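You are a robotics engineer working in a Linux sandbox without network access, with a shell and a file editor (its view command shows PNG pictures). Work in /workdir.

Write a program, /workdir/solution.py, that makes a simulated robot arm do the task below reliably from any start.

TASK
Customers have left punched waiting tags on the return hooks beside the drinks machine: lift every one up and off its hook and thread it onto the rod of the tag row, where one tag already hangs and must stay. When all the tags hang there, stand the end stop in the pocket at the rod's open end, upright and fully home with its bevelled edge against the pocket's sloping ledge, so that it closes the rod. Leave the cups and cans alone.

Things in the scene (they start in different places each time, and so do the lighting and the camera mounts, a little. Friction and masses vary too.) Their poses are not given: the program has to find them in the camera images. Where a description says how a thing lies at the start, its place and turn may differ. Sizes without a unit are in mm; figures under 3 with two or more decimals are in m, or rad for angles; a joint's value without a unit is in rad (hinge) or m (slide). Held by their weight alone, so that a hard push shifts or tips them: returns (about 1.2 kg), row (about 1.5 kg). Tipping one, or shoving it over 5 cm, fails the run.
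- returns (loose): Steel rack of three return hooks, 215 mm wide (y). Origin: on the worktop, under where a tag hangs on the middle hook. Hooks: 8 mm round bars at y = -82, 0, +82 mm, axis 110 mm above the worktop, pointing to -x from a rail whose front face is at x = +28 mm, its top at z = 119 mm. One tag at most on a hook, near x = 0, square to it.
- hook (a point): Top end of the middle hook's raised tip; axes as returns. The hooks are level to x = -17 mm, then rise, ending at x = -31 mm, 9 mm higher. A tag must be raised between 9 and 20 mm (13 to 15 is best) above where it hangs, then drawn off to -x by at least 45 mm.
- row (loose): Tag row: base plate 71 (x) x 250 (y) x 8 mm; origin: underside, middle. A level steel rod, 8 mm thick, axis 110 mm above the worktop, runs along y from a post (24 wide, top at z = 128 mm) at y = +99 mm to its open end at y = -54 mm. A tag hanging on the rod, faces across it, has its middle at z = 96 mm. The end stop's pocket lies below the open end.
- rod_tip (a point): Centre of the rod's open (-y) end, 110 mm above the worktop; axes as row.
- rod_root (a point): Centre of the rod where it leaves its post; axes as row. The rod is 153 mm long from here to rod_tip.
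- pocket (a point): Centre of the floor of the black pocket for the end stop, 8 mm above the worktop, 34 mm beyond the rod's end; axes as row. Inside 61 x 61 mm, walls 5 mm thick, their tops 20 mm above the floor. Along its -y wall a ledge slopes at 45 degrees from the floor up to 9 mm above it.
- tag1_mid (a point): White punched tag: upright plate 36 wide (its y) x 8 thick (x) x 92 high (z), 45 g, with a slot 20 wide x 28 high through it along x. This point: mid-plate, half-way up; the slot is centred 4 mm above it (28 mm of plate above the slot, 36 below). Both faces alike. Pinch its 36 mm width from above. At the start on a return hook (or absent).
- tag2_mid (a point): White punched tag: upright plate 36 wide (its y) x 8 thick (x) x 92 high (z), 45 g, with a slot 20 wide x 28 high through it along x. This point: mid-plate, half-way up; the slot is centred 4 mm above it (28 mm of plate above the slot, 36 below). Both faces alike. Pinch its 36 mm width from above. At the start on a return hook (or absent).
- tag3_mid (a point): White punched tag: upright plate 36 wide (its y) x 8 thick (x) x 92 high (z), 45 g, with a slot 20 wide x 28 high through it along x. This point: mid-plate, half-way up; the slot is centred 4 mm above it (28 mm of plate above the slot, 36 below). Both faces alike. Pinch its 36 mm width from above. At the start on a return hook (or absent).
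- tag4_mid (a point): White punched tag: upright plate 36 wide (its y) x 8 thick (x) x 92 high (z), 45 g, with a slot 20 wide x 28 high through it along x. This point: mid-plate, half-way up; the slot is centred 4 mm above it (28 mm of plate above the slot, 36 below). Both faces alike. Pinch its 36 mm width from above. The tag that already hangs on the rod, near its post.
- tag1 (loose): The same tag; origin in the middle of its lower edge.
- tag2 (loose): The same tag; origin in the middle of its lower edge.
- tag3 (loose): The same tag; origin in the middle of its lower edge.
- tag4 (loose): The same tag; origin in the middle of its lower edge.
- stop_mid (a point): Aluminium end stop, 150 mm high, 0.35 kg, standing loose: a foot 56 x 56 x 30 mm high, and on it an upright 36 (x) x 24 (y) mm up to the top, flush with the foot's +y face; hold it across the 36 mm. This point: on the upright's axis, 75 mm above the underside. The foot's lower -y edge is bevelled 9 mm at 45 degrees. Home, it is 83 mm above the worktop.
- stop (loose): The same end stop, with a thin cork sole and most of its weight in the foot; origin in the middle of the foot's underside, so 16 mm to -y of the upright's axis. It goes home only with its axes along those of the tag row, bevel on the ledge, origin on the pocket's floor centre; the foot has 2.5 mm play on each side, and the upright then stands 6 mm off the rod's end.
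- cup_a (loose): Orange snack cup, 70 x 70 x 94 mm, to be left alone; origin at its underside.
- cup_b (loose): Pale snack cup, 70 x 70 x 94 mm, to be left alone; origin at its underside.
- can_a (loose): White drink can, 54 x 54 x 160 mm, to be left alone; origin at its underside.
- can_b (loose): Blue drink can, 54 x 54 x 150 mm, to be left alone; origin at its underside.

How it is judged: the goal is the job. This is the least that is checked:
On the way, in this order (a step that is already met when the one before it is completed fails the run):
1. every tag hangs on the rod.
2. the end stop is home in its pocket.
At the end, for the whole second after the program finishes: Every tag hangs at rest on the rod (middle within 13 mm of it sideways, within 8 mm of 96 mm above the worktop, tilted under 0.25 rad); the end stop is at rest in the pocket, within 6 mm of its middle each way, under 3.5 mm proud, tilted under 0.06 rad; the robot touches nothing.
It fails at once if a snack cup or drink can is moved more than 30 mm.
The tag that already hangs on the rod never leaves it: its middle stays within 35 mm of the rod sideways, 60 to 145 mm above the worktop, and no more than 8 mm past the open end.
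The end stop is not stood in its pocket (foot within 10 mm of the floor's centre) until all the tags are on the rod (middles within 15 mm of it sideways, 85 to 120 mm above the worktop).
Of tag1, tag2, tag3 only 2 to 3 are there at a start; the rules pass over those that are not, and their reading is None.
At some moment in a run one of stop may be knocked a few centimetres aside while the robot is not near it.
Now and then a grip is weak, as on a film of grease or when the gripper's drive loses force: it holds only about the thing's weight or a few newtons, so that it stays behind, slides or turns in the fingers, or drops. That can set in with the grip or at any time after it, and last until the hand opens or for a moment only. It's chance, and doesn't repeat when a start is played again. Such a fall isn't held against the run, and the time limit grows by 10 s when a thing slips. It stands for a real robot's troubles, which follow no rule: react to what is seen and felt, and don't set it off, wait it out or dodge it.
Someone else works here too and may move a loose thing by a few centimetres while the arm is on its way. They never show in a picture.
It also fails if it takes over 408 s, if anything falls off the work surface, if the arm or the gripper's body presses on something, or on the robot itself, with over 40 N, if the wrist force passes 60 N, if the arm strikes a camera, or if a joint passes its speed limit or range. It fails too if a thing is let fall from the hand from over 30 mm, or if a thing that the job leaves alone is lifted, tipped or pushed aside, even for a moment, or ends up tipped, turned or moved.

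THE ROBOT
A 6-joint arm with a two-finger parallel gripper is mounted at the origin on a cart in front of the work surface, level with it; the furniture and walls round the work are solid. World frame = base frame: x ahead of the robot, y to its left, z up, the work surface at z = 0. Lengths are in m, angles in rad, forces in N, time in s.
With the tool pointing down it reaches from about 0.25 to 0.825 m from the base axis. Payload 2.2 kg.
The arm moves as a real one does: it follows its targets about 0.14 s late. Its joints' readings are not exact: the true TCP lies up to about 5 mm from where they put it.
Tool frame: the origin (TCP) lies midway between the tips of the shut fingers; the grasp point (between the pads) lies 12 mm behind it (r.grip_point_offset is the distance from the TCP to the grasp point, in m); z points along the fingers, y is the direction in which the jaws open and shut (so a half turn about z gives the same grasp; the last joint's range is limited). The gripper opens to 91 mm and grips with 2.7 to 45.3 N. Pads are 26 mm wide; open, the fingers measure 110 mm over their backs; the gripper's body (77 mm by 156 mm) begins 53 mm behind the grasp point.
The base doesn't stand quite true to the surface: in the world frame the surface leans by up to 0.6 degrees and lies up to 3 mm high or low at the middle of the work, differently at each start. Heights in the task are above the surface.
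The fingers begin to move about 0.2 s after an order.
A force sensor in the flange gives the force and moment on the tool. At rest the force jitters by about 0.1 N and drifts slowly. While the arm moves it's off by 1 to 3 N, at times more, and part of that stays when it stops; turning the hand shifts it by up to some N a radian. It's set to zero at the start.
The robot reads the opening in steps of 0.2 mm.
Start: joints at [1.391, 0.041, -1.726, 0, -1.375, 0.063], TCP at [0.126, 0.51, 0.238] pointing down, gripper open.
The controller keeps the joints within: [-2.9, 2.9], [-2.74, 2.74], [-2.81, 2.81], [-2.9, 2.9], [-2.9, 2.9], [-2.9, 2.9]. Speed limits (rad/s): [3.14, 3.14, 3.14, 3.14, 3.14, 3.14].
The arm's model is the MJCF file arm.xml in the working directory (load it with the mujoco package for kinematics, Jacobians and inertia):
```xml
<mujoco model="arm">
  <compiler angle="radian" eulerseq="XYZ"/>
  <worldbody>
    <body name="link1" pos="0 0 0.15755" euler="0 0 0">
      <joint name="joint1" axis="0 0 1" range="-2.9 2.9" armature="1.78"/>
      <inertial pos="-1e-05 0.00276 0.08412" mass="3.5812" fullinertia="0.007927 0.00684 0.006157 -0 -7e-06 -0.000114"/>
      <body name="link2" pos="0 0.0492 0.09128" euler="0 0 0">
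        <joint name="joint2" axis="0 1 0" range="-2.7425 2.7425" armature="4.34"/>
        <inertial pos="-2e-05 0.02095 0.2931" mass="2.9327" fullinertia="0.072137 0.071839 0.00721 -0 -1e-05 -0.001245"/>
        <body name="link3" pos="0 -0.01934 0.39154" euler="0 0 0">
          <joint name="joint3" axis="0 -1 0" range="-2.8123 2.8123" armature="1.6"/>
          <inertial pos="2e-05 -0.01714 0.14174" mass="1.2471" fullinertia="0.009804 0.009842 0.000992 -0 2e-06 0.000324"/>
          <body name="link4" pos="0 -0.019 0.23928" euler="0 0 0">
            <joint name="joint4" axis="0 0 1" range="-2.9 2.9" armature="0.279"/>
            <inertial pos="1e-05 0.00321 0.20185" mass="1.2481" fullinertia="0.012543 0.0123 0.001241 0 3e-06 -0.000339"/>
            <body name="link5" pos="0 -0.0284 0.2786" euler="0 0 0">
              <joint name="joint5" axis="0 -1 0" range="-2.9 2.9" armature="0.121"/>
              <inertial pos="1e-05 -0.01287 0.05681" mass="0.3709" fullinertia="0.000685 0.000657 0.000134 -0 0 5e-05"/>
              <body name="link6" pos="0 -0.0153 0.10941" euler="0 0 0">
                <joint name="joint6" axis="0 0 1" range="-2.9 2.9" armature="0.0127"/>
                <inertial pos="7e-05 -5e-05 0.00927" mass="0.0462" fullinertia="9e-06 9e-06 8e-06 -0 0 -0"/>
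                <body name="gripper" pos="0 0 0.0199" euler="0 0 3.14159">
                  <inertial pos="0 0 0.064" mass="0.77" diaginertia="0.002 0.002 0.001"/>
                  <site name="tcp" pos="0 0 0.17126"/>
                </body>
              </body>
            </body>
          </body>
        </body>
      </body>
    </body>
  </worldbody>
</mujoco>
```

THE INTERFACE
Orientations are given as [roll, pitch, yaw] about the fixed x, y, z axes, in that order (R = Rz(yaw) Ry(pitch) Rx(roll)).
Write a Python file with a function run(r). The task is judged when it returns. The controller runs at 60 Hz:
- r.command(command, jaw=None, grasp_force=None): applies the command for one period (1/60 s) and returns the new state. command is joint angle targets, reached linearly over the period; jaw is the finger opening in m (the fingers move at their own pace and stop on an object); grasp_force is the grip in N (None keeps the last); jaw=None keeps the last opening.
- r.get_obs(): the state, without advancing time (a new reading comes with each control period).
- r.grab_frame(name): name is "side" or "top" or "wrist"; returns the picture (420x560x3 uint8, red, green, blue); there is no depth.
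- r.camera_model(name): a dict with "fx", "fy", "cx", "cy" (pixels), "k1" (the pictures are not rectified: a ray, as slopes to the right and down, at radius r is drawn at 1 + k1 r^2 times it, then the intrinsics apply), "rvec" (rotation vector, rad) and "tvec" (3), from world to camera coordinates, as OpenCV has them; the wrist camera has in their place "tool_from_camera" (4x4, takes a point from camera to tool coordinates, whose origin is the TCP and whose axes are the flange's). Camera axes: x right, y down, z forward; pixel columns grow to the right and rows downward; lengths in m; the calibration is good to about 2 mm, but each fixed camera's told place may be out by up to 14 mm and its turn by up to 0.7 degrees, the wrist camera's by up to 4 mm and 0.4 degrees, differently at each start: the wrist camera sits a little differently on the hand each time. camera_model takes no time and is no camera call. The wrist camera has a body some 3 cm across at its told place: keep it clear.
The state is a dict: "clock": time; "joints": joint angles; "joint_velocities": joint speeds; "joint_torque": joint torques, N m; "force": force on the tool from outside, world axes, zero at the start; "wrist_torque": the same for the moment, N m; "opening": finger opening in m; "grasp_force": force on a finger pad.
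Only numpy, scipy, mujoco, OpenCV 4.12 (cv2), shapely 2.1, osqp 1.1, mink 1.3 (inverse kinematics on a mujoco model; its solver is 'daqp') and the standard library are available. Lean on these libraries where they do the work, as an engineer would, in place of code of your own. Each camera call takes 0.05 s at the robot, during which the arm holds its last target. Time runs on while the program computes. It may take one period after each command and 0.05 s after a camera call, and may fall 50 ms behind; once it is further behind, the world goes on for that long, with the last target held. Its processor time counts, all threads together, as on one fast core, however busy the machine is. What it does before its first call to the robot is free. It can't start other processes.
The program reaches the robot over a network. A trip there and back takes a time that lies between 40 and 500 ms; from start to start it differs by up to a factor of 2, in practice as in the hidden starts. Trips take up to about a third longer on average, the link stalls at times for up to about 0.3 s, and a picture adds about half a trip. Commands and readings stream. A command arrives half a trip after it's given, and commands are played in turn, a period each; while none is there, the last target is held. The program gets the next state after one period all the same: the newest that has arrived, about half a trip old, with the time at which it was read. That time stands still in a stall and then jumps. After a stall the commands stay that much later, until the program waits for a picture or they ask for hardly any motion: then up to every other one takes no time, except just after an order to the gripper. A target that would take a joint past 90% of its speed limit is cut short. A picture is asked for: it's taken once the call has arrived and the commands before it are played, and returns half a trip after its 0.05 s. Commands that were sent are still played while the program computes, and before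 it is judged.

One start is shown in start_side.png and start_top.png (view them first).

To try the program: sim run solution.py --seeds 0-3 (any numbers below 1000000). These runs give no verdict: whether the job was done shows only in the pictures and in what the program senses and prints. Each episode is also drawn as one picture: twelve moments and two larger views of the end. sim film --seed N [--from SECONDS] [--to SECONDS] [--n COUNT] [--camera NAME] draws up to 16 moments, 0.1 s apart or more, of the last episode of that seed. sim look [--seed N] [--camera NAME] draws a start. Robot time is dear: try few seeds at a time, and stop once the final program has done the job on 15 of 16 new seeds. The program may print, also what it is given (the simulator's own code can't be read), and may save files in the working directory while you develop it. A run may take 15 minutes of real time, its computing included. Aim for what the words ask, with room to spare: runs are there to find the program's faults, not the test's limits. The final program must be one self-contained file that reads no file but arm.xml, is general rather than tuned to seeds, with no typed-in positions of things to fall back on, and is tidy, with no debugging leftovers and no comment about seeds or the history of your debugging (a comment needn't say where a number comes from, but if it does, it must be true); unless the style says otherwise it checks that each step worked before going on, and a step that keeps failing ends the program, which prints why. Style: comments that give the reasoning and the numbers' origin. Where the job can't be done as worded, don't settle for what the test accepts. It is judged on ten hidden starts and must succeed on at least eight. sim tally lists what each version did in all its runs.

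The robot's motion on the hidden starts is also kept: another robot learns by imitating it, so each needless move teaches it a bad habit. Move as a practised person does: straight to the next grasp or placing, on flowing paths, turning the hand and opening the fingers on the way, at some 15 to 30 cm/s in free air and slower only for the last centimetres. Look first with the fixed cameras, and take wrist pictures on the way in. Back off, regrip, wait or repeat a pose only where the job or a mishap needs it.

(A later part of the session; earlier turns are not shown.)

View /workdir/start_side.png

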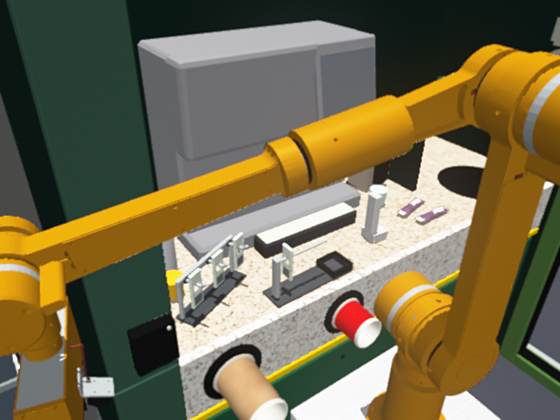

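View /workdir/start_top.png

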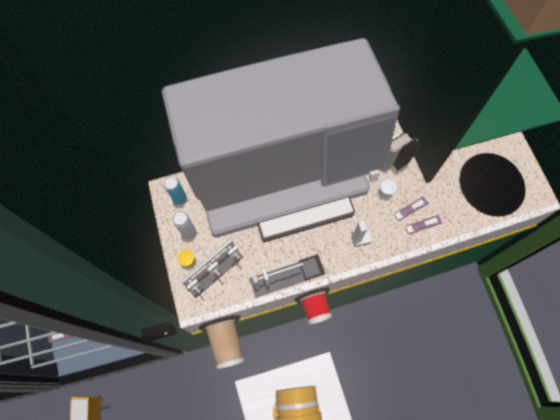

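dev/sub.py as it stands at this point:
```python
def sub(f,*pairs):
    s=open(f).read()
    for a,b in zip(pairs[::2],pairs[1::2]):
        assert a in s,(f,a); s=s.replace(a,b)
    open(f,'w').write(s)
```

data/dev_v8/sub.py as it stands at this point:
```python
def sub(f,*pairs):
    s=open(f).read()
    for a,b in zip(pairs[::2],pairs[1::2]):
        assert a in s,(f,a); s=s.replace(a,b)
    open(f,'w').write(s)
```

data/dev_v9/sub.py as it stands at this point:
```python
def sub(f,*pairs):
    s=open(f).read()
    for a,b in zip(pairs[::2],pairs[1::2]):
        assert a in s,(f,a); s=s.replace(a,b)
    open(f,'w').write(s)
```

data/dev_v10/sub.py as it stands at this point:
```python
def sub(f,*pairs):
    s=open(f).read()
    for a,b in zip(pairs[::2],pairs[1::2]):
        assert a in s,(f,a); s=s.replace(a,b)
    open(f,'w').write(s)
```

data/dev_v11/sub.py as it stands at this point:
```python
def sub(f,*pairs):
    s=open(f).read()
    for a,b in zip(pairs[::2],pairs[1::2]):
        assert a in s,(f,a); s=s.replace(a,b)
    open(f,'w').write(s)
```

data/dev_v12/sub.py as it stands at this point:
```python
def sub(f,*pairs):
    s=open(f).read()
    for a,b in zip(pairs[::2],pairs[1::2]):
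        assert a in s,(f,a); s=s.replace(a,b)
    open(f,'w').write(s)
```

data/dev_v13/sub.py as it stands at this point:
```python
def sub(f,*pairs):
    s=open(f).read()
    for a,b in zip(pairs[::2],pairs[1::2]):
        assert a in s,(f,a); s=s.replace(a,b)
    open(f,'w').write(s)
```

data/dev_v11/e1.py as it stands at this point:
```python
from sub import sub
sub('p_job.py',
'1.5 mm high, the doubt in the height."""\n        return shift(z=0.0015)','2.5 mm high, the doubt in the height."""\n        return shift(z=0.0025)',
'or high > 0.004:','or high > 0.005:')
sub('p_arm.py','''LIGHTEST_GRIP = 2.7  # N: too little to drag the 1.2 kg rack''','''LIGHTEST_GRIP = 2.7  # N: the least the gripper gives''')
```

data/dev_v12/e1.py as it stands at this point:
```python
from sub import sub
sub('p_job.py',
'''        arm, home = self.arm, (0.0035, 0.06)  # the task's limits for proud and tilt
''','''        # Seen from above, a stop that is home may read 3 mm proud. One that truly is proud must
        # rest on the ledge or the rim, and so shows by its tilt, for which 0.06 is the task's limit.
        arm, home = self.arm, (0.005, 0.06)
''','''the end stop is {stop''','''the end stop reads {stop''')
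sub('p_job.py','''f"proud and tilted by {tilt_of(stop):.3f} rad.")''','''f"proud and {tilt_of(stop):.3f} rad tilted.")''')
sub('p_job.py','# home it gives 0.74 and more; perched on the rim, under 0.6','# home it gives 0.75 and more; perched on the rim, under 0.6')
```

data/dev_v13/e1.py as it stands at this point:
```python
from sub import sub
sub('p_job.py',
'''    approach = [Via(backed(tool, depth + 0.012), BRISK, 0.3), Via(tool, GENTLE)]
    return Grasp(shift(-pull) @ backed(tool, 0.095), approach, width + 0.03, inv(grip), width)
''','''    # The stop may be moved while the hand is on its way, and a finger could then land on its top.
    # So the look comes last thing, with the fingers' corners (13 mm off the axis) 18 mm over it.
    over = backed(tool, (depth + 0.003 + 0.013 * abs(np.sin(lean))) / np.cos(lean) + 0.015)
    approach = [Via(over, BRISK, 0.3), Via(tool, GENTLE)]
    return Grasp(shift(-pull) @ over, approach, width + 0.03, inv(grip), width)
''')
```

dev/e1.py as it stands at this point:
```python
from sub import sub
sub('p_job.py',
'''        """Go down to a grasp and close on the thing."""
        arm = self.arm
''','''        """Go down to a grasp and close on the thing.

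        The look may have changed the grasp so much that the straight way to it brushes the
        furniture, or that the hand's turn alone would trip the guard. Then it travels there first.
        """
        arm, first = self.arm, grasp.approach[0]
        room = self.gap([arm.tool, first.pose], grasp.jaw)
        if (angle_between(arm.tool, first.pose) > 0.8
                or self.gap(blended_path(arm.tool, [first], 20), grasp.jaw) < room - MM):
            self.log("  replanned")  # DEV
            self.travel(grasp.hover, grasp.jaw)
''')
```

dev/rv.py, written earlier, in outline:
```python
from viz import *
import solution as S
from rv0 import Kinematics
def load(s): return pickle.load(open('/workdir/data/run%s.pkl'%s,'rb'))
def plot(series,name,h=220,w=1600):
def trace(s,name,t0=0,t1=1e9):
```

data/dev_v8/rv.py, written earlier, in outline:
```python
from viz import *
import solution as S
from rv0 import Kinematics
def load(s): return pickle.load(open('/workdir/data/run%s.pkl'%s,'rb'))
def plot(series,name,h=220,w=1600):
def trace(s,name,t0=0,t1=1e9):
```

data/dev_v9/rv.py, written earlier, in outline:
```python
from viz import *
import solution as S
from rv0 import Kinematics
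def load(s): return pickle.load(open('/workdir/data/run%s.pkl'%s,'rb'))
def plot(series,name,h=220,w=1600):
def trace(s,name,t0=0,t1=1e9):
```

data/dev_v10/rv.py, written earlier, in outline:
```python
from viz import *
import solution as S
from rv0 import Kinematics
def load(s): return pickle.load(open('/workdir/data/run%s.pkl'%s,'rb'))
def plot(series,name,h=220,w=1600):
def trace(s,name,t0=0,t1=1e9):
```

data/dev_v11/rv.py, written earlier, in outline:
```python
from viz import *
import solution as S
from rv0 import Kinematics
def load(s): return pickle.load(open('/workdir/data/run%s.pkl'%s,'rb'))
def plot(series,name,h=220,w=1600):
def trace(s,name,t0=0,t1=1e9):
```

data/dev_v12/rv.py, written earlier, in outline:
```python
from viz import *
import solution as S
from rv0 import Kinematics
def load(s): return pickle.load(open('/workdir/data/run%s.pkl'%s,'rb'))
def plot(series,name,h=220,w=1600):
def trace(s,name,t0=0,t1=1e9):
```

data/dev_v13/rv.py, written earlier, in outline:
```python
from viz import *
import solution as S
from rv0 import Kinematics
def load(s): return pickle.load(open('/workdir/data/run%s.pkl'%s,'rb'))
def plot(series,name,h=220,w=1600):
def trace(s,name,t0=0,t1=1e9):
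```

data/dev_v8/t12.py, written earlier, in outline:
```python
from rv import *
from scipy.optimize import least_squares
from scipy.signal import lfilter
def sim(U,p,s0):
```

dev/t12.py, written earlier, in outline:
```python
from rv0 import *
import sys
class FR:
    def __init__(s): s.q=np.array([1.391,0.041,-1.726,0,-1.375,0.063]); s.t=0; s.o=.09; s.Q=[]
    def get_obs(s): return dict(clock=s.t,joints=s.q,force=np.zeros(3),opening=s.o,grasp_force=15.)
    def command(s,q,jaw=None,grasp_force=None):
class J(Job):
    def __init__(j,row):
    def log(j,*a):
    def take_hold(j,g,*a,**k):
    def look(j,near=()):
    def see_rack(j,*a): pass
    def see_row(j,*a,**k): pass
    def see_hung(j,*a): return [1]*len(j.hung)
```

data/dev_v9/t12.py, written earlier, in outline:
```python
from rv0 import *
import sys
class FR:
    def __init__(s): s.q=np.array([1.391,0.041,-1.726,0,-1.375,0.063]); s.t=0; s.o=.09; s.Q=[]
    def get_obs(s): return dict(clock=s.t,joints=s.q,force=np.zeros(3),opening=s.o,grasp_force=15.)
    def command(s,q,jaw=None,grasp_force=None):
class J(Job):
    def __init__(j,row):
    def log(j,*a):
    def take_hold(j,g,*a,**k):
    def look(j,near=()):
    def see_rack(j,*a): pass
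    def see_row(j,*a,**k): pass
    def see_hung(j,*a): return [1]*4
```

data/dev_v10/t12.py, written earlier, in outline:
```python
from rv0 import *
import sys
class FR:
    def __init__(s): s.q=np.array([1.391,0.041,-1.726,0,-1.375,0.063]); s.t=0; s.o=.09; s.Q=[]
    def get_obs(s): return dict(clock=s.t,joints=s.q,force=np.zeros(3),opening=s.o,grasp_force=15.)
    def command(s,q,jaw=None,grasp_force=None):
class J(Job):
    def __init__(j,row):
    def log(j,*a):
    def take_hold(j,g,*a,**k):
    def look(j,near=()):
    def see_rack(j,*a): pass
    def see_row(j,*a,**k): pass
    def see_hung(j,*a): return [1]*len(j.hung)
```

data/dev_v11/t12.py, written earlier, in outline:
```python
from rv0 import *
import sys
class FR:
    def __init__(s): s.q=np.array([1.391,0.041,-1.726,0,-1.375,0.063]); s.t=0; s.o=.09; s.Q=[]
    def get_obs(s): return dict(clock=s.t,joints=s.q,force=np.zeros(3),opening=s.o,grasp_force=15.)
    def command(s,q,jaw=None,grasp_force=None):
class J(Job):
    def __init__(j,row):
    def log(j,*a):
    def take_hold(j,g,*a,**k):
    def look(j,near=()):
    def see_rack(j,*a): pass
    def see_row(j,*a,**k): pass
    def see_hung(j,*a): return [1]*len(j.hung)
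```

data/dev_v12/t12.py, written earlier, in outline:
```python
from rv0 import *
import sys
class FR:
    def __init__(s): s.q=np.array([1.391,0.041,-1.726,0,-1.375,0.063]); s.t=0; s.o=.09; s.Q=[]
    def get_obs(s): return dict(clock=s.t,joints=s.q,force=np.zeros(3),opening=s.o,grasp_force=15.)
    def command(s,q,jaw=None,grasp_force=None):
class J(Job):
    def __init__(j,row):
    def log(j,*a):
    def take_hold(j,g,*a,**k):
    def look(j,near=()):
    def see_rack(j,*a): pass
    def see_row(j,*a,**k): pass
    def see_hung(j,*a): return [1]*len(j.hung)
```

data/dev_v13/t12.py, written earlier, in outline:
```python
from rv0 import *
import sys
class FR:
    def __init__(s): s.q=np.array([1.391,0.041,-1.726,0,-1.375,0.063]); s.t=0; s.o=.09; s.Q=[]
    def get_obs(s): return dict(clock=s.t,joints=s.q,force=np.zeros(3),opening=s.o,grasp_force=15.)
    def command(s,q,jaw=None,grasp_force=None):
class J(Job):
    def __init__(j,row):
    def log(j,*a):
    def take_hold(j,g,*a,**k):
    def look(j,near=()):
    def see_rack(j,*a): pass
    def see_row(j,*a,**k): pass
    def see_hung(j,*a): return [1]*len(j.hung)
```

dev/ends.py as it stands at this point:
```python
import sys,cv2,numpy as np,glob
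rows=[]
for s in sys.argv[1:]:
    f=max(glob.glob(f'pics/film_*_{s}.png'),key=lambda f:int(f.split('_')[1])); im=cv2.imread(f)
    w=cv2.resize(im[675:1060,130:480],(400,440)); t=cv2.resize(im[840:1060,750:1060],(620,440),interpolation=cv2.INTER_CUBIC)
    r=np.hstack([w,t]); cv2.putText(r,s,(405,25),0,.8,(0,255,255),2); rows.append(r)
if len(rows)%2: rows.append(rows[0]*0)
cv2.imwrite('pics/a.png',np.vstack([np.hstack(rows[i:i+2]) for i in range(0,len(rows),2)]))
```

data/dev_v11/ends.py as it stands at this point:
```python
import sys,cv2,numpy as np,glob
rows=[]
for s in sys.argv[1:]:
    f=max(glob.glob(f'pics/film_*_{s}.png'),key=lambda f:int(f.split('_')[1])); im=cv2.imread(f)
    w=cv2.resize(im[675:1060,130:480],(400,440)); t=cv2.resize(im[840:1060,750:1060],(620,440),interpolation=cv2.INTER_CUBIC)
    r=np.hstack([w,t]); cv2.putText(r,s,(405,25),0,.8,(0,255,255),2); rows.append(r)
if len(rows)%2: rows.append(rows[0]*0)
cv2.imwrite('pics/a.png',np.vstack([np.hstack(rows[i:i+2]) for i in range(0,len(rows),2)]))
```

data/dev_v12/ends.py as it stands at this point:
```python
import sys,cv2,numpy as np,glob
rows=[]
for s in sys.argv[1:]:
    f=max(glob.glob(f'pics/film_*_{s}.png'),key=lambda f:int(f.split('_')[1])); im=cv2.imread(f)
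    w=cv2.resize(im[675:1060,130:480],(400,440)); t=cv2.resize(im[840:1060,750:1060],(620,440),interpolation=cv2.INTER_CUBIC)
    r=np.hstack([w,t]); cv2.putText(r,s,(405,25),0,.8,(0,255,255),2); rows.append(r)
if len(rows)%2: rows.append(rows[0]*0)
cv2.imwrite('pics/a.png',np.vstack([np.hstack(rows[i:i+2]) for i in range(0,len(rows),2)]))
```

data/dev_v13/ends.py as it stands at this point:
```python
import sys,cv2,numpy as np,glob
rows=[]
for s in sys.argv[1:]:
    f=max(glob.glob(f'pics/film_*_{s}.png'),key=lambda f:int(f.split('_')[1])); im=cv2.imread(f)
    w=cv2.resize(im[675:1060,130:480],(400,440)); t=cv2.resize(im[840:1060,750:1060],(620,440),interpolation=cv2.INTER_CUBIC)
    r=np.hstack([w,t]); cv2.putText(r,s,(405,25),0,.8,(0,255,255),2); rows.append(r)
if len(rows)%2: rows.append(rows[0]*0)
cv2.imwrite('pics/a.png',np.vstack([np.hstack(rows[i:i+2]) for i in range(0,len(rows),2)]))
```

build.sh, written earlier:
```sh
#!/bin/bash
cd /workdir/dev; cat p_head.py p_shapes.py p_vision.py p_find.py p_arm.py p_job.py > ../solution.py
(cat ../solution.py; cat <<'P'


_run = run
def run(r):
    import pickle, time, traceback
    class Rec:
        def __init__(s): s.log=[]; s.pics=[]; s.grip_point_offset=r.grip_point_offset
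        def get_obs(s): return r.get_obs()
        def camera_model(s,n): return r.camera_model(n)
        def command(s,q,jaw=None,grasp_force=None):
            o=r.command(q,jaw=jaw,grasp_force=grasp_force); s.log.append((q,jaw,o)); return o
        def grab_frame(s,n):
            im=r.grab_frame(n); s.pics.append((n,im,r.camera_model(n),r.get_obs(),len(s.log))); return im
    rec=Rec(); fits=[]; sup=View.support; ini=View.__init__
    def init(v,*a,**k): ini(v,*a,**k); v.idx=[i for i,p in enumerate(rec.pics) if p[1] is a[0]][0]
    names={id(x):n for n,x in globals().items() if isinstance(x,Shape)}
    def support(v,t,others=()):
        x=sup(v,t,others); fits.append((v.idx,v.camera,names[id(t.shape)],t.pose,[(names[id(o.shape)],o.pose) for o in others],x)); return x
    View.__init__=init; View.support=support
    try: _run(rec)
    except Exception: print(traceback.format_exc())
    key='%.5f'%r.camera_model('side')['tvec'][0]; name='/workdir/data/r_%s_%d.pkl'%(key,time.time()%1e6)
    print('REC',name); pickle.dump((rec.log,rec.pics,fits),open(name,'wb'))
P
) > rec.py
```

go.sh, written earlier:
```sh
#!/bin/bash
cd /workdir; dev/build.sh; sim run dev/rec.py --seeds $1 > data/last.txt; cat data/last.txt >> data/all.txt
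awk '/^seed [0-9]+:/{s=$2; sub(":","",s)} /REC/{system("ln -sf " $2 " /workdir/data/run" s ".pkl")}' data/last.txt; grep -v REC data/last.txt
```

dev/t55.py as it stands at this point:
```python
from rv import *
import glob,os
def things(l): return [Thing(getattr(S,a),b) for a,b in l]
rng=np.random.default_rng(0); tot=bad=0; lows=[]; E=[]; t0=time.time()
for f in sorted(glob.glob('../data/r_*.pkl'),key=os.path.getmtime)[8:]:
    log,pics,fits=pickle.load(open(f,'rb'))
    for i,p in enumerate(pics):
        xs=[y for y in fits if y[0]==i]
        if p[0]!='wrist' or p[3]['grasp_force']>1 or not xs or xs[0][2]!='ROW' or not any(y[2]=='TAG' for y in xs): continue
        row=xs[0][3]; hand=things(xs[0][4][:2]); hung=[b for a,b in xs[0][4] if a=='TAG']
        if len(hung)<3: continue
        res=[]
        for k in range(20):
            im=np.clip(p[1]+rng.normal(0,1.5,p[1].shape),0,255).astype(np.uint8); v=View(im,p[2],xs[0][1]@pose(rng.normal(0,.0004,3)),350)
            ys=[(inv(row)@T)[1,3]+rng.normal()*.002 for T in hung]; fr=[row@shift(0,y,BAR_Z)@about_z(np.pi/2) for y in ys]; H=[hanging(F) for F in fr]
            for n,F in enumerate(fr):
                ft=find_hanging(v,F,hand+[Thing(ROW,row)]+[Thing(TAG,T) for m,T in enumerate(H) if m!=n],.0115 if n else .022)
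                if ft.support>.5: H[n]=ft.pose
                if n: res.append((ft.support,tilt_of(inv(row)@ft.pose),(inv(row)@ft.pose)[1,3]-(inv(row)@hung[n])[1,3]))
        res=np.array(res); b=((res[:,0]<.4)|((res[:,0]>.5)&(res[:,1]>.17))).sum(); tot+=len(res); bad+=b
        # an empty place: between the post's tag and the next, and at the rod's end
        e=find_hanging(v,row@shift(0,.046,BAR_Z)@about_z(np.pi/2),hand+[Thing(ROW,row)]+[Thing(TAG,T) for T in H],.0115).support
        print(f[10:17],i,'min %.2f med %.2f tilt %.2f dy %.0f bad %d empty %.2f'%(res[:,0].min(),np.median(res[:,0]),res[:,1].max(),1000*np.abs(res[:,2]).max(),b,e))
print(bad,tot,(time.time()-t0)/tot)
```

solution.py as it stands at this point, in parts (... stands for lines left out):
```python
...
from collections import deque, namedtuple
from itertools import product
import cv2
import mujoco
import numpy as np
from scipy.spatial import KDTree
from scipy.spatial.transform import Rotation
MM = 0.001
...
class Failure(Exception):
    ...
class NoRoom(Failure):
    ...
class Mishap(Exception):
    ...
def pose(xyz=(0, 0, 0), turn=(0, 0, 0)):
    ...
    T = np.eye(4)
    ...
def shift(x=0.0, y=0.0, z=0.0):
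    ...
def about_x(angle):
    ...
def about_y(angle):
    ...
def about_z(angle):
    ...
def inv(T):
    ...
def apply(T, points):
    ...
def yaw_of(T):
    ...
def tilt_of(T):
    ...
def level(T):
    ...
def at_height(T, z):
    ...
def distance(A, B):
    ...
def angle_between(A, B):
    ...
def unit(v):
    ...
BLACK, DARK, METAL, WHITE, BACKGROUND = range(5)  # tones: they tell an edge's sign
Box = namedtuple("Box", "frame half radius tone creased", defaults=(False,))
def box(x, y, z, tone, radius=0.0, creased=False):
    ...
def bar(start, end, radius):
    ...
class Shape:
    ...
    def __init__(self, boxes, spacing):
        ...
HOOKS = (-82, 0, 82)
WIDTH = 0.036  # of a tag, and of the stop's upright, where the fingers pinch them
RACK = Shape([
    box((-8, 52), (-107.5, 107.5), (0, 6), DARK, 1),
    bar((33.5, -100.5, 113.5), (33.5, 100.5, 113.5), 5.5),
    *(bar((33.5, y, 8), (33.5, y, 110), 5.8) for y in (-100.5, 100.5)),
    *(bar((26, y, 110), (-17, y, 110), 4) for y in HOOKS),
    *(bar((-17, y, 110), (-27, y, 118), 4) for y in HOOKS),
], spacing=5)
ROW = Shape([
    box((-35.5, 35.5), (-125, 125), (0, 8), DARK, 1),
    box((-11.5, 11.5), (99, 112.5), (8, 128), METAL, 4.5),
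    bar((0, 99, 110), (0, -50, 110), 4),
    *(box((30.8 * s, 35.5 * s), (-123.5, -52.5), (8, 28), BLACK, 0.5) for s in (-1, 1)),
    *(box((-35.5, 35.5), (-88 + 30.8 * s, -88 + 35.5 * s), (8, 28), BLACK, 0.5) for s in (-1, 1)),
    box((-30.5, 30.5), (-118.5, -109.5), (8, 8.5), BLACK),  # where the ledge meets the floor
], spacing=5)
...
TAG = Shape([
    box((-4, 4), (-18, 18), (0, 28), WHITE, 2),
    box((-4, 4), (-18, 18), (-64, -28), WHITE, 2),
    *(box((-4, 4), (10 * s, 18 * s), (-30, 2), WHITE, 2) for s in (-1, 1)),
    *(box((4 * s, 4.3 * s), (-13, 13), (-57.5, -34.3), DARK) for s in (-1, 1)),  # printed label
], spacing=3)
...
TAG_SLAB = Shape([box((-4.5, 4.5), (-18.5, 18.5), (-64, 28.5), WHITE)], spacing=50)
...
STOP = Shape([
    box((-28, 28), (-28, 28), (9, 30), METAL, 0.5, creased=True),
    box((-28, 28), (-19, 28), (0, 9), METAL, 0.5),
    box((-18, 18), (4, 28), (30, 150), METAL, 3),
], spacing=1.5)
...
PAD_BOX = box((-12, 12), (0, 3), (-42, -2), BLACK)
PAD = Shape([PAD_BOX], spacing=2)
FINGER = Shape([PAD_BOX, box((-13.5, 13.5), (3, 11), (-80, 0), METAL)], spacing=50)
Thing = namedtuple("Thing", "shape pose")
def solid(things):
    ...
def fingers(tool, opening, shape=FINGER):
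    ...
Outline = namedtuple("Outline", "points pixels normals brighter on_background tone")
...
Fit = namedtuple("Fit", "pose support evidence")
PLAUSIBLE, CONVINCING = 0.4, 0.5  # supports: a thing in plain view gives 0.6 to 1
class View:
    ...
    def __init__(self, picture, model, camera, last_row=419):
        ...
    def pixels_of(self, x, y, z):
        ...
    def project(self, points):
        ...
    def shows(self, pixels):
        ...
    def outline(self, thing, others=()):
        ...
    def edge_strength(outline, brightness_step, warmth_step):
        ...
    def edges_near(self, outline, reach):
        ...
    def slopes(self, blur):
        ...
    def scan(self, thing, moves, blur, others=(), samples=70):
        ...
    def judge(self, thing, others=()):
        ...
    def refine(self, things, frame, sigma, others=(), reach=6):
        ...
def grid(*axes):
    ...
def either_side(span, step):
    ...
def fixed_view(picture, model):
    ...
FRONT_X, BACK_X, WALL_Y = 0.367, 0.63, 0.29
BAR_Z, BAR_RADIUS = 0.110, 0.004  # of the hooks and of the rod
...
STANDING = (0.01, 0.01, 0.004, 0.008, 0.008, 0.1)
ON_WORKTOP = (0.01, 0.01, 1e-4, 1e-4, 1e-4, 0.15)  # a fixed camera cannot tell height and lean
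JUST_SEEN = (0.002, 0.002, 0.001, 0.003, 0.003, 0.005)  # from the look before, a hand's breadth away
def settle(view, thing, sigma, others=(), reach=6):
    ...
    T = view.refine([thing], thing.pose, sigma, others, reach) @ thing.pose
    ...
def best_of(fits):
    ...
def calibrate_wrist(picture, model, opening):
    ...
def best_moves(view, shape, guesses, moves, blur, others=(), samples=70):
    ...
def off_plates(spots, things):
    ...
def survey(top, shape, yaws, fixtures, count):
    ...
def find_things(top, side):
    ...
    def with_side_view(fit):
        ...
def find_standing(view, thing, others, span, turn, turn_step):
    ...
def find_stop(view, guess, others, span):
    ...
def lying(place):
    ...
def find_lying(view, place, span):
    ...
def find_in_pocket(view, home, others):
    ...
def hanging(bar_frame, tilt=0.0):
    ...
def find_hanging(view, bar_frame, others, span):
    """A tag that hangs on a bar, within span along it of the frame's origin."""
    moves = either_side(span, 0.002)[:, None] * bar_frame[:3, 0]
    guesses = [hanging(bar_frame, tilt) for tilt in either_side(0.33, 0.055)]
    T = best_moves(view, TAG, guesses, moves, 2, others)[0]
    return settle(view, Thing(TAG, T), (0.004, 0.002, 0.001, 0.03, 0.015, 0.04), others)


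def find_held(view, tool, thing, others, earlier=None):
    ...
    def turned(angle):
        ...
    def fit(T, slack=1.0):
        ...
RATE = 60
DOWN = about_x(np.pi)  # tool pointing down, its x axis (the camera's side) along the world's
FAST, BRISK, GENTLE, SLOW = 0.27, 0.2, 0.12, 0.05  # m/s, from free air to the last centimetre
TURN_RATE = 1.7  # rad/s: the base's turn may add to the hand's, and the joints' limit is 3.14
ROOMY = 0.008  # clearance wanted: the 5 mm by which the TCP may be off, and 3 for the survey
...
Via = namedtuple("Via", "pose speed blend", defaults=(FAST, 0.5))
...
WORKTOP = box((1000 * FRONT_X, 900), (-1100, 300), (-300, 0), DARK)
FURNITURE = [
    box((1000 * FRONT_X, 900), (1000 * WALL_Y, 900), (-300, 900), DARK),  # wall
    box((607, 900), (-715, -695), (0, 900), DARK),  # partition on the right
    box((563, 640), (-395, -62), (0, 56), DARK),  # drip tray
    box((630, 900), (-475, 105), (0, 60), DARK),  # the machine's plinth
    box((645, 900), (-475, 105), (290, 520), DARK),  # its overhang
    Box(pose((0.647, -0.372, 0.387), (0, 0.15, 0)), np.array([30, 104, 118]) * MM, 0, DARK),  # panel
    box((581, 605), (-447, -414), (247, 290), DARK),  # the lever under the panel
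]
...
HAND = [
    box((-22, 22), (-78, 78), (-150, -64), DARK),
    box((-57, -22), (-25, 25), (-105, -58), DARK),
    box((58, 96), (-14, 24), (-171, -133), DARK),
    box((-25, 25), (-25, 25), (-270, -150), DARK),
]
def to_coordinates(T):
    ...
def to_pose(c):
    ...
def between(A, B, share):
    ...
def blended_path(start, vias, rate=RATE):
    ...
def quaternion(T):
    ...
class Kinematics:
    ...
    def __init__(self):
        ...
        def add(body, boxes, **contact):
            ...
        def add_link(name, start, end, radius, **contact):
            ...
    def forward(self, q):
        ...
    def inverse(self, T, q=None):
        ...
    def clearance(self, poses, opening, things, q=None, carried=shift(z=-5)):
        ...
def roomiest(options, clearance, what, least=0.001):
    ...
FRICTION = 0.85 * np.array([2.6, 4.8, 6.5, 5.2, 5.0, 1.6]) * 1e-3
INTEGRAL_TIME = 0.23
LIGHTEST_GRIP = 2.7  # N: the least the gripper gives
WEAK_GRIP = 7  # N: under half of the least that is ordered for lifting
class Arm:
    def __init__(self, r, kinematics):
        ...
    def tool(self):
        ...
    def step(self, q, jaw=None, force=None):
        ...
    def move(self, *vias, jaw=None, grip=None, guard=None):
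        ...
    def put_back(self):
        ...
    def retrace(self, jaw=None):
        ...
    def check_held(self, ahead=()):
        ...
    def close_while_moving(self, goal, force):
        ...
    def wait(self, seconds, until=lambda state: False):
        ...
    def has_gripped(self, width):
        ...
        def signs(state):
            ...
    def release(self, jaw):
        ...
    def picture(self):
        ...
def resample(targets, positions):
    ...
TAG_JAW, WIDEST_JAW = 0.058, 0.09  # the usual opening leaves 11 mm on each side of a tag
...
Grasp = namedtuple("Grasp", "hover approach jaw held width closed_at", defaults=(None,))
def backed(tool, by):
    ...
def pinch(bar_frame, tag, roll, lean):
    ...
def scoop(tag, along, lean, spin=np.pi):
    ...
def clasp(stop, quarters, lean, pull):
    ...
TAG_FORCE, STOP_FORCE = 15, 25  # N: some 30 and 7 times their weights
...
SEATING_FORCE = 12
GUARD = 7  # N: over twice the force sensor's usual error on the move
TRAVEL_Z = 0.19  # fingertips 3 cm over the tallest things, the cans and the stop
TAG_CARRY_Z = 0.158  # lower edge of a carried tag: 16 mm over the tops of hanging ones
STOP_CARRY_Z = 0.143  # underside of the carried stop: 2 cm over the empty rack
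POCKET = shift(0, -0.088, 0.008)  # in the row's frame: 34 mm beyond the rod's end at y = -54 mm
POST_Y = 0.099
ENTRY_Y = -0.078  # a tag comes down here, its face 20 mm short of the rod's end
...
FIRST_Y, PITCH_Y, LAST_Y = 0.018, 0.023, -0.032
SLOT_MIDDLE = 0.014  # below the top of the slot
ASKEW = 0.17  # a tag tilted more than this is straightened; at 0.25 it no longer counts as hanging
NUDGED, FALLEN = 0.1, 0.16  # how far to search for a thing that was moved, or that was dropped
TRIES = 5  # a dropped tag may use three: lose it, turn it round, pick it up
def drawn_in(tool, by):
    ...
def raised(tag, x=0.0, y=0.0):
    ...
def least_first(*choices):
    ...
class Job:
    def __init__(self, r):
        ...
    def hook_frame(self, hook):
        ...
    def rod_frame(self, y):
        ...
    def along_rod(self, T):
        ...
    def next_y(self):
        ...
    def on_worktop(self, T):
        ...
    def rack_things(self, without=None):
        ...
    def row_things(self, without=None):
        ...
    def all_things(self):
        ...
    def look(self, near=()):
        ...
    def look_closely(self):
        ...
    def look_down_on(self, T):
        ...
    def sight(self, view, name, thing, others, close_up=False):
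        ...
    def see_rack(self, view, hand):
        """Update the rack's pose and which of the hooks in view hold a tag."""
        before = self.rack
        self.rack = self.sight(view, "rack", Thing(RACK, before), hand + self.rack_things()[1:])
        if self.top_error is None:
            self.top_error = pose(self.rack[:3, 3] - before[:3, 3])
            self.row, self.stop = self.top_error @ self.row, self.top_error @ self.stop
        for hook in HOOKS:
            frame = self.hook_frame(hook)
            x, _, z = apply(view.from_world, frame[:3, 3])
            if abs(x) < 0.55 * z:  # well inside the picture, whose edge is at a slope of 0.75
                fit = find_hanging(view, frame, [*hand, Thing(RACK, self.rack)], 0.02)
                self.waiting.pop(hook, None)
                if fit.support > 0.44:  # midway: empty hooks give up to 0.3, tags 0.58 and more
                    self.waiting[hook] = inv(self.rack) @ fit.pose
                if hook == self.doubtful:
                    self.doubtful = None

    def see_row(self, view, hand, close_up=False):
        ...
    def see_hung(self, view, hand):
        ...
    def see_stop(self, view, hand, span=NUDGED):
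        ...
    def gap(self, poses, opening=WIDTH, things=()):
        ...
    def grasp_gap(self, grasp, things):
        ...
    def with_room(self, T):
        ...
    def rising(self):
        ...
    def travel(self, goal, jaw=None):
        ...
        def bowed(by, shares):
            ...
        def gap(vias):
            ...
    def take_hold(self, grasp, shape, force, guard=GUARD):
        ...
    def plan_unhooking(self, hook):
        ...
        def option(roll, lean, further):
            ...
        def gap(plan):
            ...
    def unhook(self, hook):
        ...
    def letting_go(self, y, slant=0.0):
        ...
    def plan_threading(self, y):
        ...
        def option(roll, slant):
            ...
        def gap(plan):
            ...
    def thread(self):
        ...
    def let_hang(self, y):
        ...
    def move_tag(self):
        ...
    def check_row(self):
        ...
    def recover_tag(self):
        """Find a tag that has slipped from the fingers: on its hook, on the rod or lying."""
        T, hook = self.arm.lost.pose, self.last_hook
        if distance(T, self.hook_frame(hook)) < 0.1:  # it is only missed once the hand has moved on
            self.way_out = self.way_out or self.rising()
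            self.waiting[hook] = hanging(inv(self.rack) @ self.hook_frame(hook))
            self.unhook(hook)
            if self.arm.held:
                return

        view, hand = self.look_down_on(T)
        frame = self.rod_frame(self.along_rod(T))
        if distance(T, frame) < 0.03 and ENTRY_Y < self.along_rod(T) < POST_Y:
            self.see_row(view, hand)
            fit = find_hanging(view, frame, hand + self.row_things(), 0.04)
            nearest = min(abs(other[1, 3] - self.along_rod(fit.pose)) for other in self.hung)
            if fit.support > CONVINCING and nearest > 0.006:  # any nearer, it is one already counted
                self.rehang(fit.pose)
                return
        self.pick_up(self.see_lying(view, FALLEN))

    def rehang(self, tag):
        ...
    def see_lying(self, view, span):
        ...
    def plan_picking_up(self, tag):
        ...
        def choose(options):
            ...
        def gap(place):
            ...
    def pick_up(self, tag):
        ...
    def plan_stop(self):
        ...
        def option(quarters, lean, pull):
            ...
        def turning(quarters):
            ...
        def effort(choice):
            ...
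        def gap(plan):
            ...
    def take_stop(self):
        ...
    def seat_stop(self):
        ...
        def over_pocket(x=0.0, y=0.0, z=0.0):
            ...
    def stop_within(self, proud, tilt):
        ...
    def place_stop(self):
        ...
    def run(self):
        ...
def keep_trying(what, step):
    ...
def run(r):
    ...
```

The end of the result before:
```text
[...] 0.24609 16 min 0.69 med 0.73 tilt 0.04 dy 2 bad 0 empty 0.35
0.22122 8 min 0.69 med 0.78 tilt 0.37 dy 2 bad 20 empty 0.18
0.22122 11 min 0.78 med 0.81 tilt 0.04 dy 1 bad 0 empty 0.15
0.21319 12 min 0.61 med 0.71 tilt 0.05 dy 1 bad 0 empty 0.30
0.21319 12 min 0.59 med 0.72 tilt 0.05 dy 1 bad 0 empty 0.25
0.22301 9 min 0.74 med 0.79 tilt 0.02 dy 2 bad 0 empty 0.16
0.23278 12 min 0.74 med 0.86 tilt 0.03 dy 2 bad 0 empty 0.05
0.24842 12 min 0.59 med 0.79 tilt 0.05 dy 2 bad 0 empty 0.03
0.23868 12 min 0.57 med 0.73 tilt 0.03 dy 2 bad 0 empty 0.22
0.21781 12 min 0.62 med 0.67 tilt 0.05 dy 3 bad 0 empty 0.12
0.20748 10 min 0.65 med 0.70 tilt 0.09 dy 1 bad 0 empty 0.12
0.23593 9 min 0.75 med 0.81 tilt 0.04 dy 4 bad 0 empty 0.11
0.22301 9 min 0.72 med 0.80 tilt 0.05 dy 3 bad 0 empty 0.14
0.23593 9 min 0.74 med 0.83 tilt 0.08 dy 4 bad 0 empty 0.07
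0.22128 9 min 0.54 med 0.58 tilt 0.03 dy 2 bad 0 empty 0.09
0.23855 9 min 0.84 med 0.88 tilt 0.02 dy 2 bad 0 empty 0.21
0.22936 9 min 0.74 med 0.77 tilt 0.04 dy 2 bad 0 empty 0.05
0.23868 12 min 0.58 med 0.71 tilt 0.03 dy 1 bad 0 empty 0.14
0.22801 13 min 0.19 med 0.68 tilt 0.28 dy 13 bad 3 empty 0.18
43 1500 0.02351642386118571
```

```bash
cd /workdir/dev && cp ../solution.py old_sol.py && cat > e1.py <<'E'
from sub import sub
sub('p_find.py',
'''    T = best_moves(view, TAG, guesses, moves, 2, others)[0]
    return settle(view, Thing(TAG, T), (0.004, 0.002, 0.001, 0.03, 0.015, 0.04), others)
''','''    # In the hand's shadow the coarse search can miss it, so the expected pose is tried as well.
    return best_of(settle(view, Thing(TAG, T), (0.004, 0.002, 0.001, 0.03, 0.015, 0.04), others)
                   for T in [hanging(bar_frame), *best_moves(view, TAG, guesses, moves, 2, others)[:2]])
''')
sub('p_job.py',
'''            fit = find_hanging(view, frame, hand + self.row_things(), 0.04)
            self.log("on rod?", show(inv(self.rod_frame(0)) @ fit.pose), fit.support)  # DEV
            nearest = min(abs(other[1, 3] - self.along_rod(fit.pose)) for other in self.hung)
            if fit.support > CONVINCING and nearest > 0.006:  # any nearer, it is one already counted
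                self.rehang(fit.pose)
                return
''','''            for offset in (0, -0.016, 0.016, -0.032, 0.032):  # short stretches, the likeliest first
                fit = find_hanging(view, frame @ shift(offset), hand + self.row_things(), 0.008)
                self.log("on rod?", show(inv(self.rod_frame(0)) @ fit.pose), fit.support)  # DEV
                nearest = min(abs(other[1, 3] - self.along_rod(fit.pose)) for other in self.hung)
                if fit.support > CONVINCING and nearest > 0.006:  # any nearer, it is already counted
                    self.rehang(fit.pose)
                    return
''')
E
python e1.py; cd ..; dev/build.sh; awk 'length>104' solution.py; cd dev; python t55.py; cat > t56.py <<'E'
from rv import *
import glob,os
import old_sol as O
def things(M,l): return [M.Thing(getattr(M,a),b) for a,b in l]
res=[]
for f in sorted(glob.glob('../data/r_*.pkl'),key=os.path.getmtime):
    log,pics,fits=pickle.load(open(f,'rb'))
    for i,p in enumerate(pics):
        xs=[y for y in fits if y[0]==i and y[2]=='RACK']
        if p[0]!='wrist' or not xs: continue
        x=max(xs,key=lambda y:y[5][0]); rack=x[3]
        for h in HOOKS:
            fr=rack@shift(0,h*MM,BAR_Z); a,_,z=apply(inv(x[1]),fr[:3,3])
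            if abs(a)>.55*z: continue
            r=[M.find_hanging(M.View(p[1],p[2],x[1],350),fr,things(M,x[4][:2])+[M.Thing(M.RACK,rack)],.02) for M in (O,S)]
            res.append((r[0].support,r[1].support,1000*distance(r[0].pose,r[1].pose),angle_between(r[0].pose,r[1].pose)))
res=np.array(res); e=res[:,0]<.44
print(len(res),'empty',np.sort(res[e,0])[-5:],np.sort(res[e,1])[-5:],'taken',np.sort(res[~e,0])[:5],np.sort(res[~e,1])[:5],np.sort(res[~e,2])[-3:],np.sort(res[~e,3])[-3:])
E
python t56.py
```

```text
0.22936 9 min 0.72 med 0.78 tilt 0.08 dy 3 bad 0 empty 0.06
0.22391 9 min 0.68 med 0.77 tilt 0.06 dy 3 bad 0 empty 0.20
0.22391 14 min 0.00 med 0.80 tilt 0.05 dy 7 bad 4 empty 0.00
0.21676 9 min 0.66 med 0.74 tilt 0.03 dy 2 bad 0 empty 0.16
0.21676 14 min 0.00 med 0.73 tilt 0.33 dy 7 bad 12 empty 0.00
0.23109 9 min 0.61 med 0.69 tilt 0.03 dy 1 bad 0 empty 0.11
0.23109 14 min 0.63 med 0.71 tilt 0.06 dy 2 bad 0 empty 0.07
0.24421 9 min 0.74 med 0.80 tilt 0.02 dy 2 bad 0 empty 0.15
0.22936 9 min 0.72 med 0.77 tilt 0.03 dy 3 bad 0 empty 0.03
0.22573 9 min 0.77 med 0.83 tilt 0.05 dy 2 bad 0 empty 0.19
0.21658 12 min 0.75 med 0.82 tilt 0.07 dy 1 bad 0 empty 0.16
0.23704 10 min 0.79 med 0.83 tilt 0.04 dy 4 bad 0 empty 0.29
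0.24609 14 min 0.71 med 0.79 tilt 0.03 dy 2 bad 0 empty 0.37
0.24609 16 min 0.69 med 0.73 tilt 0.04 dy 2 bad 0 empty 0.35
0.22122 8 min 0.69 med 0.78 tilt 0.37 dy 2 bad 20 empty 0.18
0.22122 11 min 0.78 med 0.82 tilt 0.04 dy 1 bad 0 empty 0.16
0.21319 12 min 0.61 med 0.71 tilt 0.05 dy 1 bad 0 empty 0.30
0.21319 12 min 0.59 med 0.72 tilt 0.05 dy 1 bad 0 empty 0.25
0.22301 9 min 0.74 med 0.79 tilt 0.01 dy 2 bad 0 empty 0.14
0.23278 12 min 0.74 med 0.86 tilt 0.03 dy 2 bad 0 empty 0.07
0.24842 12 min 0.58 med 0.79 tilt 0.05 dy 2 bad 0 empty 0.03
0.23868 12 min 0.58 med 0.73 tilt 0.03 dy 2 bad 0 empty 0.13
0.21781 12 min 0.62 med 0.67 tilt 0.05 dy 3 bad 0 empty 0.08
0.20748 10 min 0.65 med 0.70 tilt 0.09 dy 1 bad 0 empty 0.18
0.23593 9 min 0.75 med 0.82 tilt 0.04 dy 4 bad 0 empty 0.11
0.22301 9 min 0.74 med 0.81 tilt 0.05 dy 3 bad 0 empty 0.16
0.23593 9 min 0.74 med 0.83 tilt 0.08 dy 4 bad 0 empty 0.08
0.22128 9 min 0.55 med 0.58 tilt 0.03 dy 2 bad 0 empty 0.06
0.23855 9 min 0.84 med 0.88 tilt 0.02 dy 2 bad 0 empty 0.25
0.22936 9 min 0.74 med 0.77 tilt 0.04 dy 2 bad 0 empty 0.05
0.23868 12 min 0.58 med 0.71 tilt 0.03 dy 1 bad 0 empty 0.14
0.22801 13 min 0.62 med 0.68 tilt 0.05 dy 1 bad 0 empty 0.17
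36 1500 0.03217087729771932
236 empty [0.29 0.29 0.3  0.31 0.31] [0.31 0.32 0.32 0.37 0.37] taken [0.59 0.6  0.6  0.63 0.64] [0.59 0.6  0.6  0.64 0.64] [0.49 0.67 0.71] [0.02 0.03 0.04]
```

```bash
cd /workdir/dev && cat > e1.py <<'E'
from sub import sub
sub('p_job.py','if fit.support > 0.44:  # midway: empty hooks give up to 0.3, tags 0.58 and more','if fit.support > 0.48:  # midway: empty hooks give up to 0.37, tags 0.59 and more')
E
python e1.py; cd ..; dev/build.sh; cd dev; cat > t57.py <<'E'
from t12 import *
import glob,os,pickle
from collections import Counter
def things(l): return [Thing(getattr(S,a),b) for a,b in l]
C=Counter()
class Found(Exception): pass
class J3(J):
    def look_down_on(j,T): return j.v,j.hand
    def rehang(j,T): raise Found(T)
    def see_lying(j,*a): raise Found(None)
for f in sorted(glob.glob('../data/r_*.pkl'),key=os.path.getmtime)[8:]:
    log,pics,fits=pickle.load(open(f,'rb'))
    for i,p in enumerate(pics):
        xs=[y for y in fits if y[0]==i]
        if p[0]!='wrist' or p[3]['grasp_force']>1 or not xs or xs[0][2]!='ROW' or not any(y[2]=='TAG' for y in xs) or any(y[2]=='STOP' for y in xs): continue
        row=xs[0][3]; hung=[b for a,b in xs[0][4] if a=='TAG']
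        if len(hung)<3: continue
        for n in range(1,len(hung)):
            for off in (0,-.02,.02):
                j=J3(R[0]); j.row=row; j.rack=shift(1,1); j.last_hook=0; j.v=View(p[1],p[2],xs[0][1],350); j.hand=things(xs[0][4][:2])
                j.hung=[inv(row)@T for m,T in enumerate(hung) if m!=n]; j.arm.lost=Thing(TAG,hung[n]@shift(off))
                try: j.recover_tag()
                except Found as e: C[off,'none' if e.args[0] is None else bool(distance(e.args[0],hung[n])<.006)]+=1
print(C)
E
python t57.py; python t12.py | grep -c FAIL; cd ..; awk 'length>104' solution.py; md5sum solution.py | tee data/final.md5; sim run solution.py --seeds 800-803 2>&1 | tee -a data/final6.txt; python dev/ends.py 800 801 802 803
```

View /workdir/pics/a.png

```text
Counter({(0, True): 69, (0.02, True): 69, (-0.02, True): 55, (-0.02, False): 14})
0
9f9f490dfc898d5dd8c5809cbd2f233a  solution.py
seed 800: ran (40.11 s, 1.45 s of it while the program computed)
  peaks (forces smoothed over 0.04 s; joint_speed as a share of its limit): {'wrist_N': 4.33, 'joint_speed': 0.49}; upsets: ['stop was moved 15 mm at 5.3 s']
  printed:
    Done: 3 tags hang on the rod, tilted by at most 0.05 rad; the end stop reads -0.3 mm proud and 0.001 rad tilted.
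seed 801: ran (30.5 s, 1.48 s of it while the program computed)
  peaks (forces smoothed over 0.04 s; joint_speed as a share of its limit): {'wrist_N': 1.58, 'joint_speed': 0.41}; upsets: ['stop knocked at 24.1 s']
  printed:
    Stopped: no room to pick up the end stop
seed 802: ran (38.94 s, 1.19 s of it while the program computed)
  peaks (forces smoothed over 0.04 s; joint_speed as a share of its limit): {'wrist_N': 4.43, 'joint_speed': 0.54}
  printed:
    Done: 3 tags hang on the rod, tilted by at most 0.05 rad; the end stop reads 0.8 mm proud and 0.007 rad tilted.
seed 803: ran (41.2 s, 1.12 s of it while the program computed)
  peaks (forces smoothed over 0.04 s; joint_speed as a share of its limit): {'wrist_N': 4.89, 'joint_speed': 0.52}; upsets: ['stop was moved 28 mm at 11.1 s', 'stop knocked at 12.9 s']
  printed:
    Done: 3 tags hang on the rod, tilted by at most 0.04 rad; the end stop reads 1.2 mm proud and 0.001 rad tilted.
seed 800 drawn, picture: /workdir/pics/film_113_800.png
seed 801 drawn, picture: /workdir/pics/film_113_801.png
seed 802 drawn, picture: /workdir/pics/film_113_802.png
seed 803 drawn, picture: /workdir/pics/film_113_803.png
4 run
```

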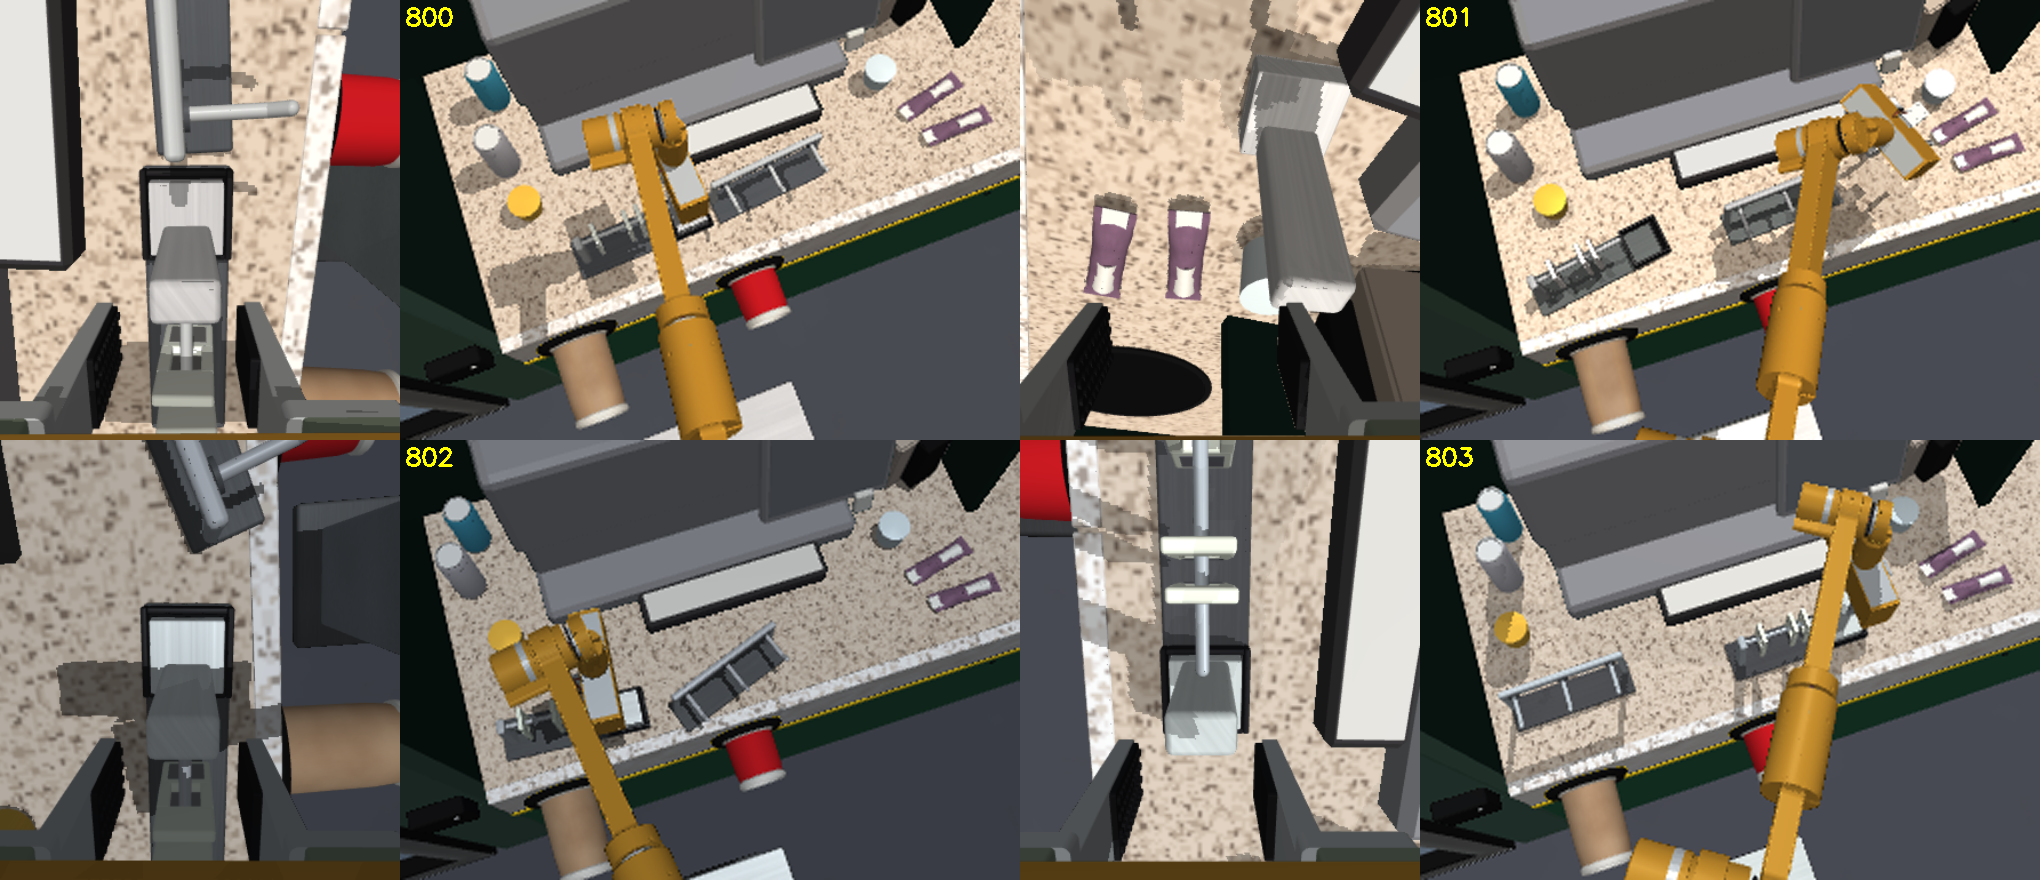

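```bash
cd /workdir && dev/go.sh 801 | grep "stop \[\|row \|rack \|Stopped\|Done\|peaks" | tail -5; cd dev; cat > t58.py <<'E'
from t12 import *
j=J(np.array([0,470,-200,0,0,450,130,100,0,450,-400,0.])); j.waiting={}; j.hung=[hanging(inv(j.row)@j.rod_frame(y)) for y in (.072,.018,-.005,-.028)]
j.arm.target=K.inverse(shift(.48,-.4,.17)@DOWN); t=time.time()
for x in np.arange(.60,.515,-.015):
    row=[]
    for y in np.arange(-.26,-.57,-.03):
        n=0
        if x>.535 and y>-.425: row.append(' .'); continue
        for yaw in np.arange(8)*np.pi/4+.1:
            j.stop=shift(x,y,.003)@about_z(yaw)
            try: j.plan_stop()
            except NoRoom: n+=1
        row.append('%2d'%n)
    print('%.3f'%x,*row)
print(np.arange(-.26,-.57,-.03),time.time()-t)
E
python t58.py
```

```text
    20.7 row [476.5 120.1   2.2   0.5 -16.1 184.2] 0.88
    22.9 row [475.1 120.5   2.3   0.3 -15.6 182. ] 0.66
    25.1 row [475.2 120.1   3.4   2.7 -14.2 179.6] 0.8
    28.4 stop [  506.8  -468.2     5.2     0.      0.  -2813.6] [  553.5  -427.2     5.8     1.6    33.5 -2941.1] 0.77 34.7
    Stopped: no room to pick up the end stop
0.600  .  .  .  .  .  .  8  7  2  1  0
0.585  .  .  .  .  .  .  7  3  1  0  0
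0.570  .  .  .  .  .  .  5  2  0  0  0
0.555  .  .  .  .  .  .  2  0  0  0  0
0.540  .  .  .  .  .  .  0  0  0  0  0
0.525  8  8  7  0  0  0  0  0  0  0  0
[-0.26 -0.29 -0.32 -0.35 -0.38 -0.41 -0.44 -0.47 -0.5  -0.53 -0.56] 32.15690755844116
```

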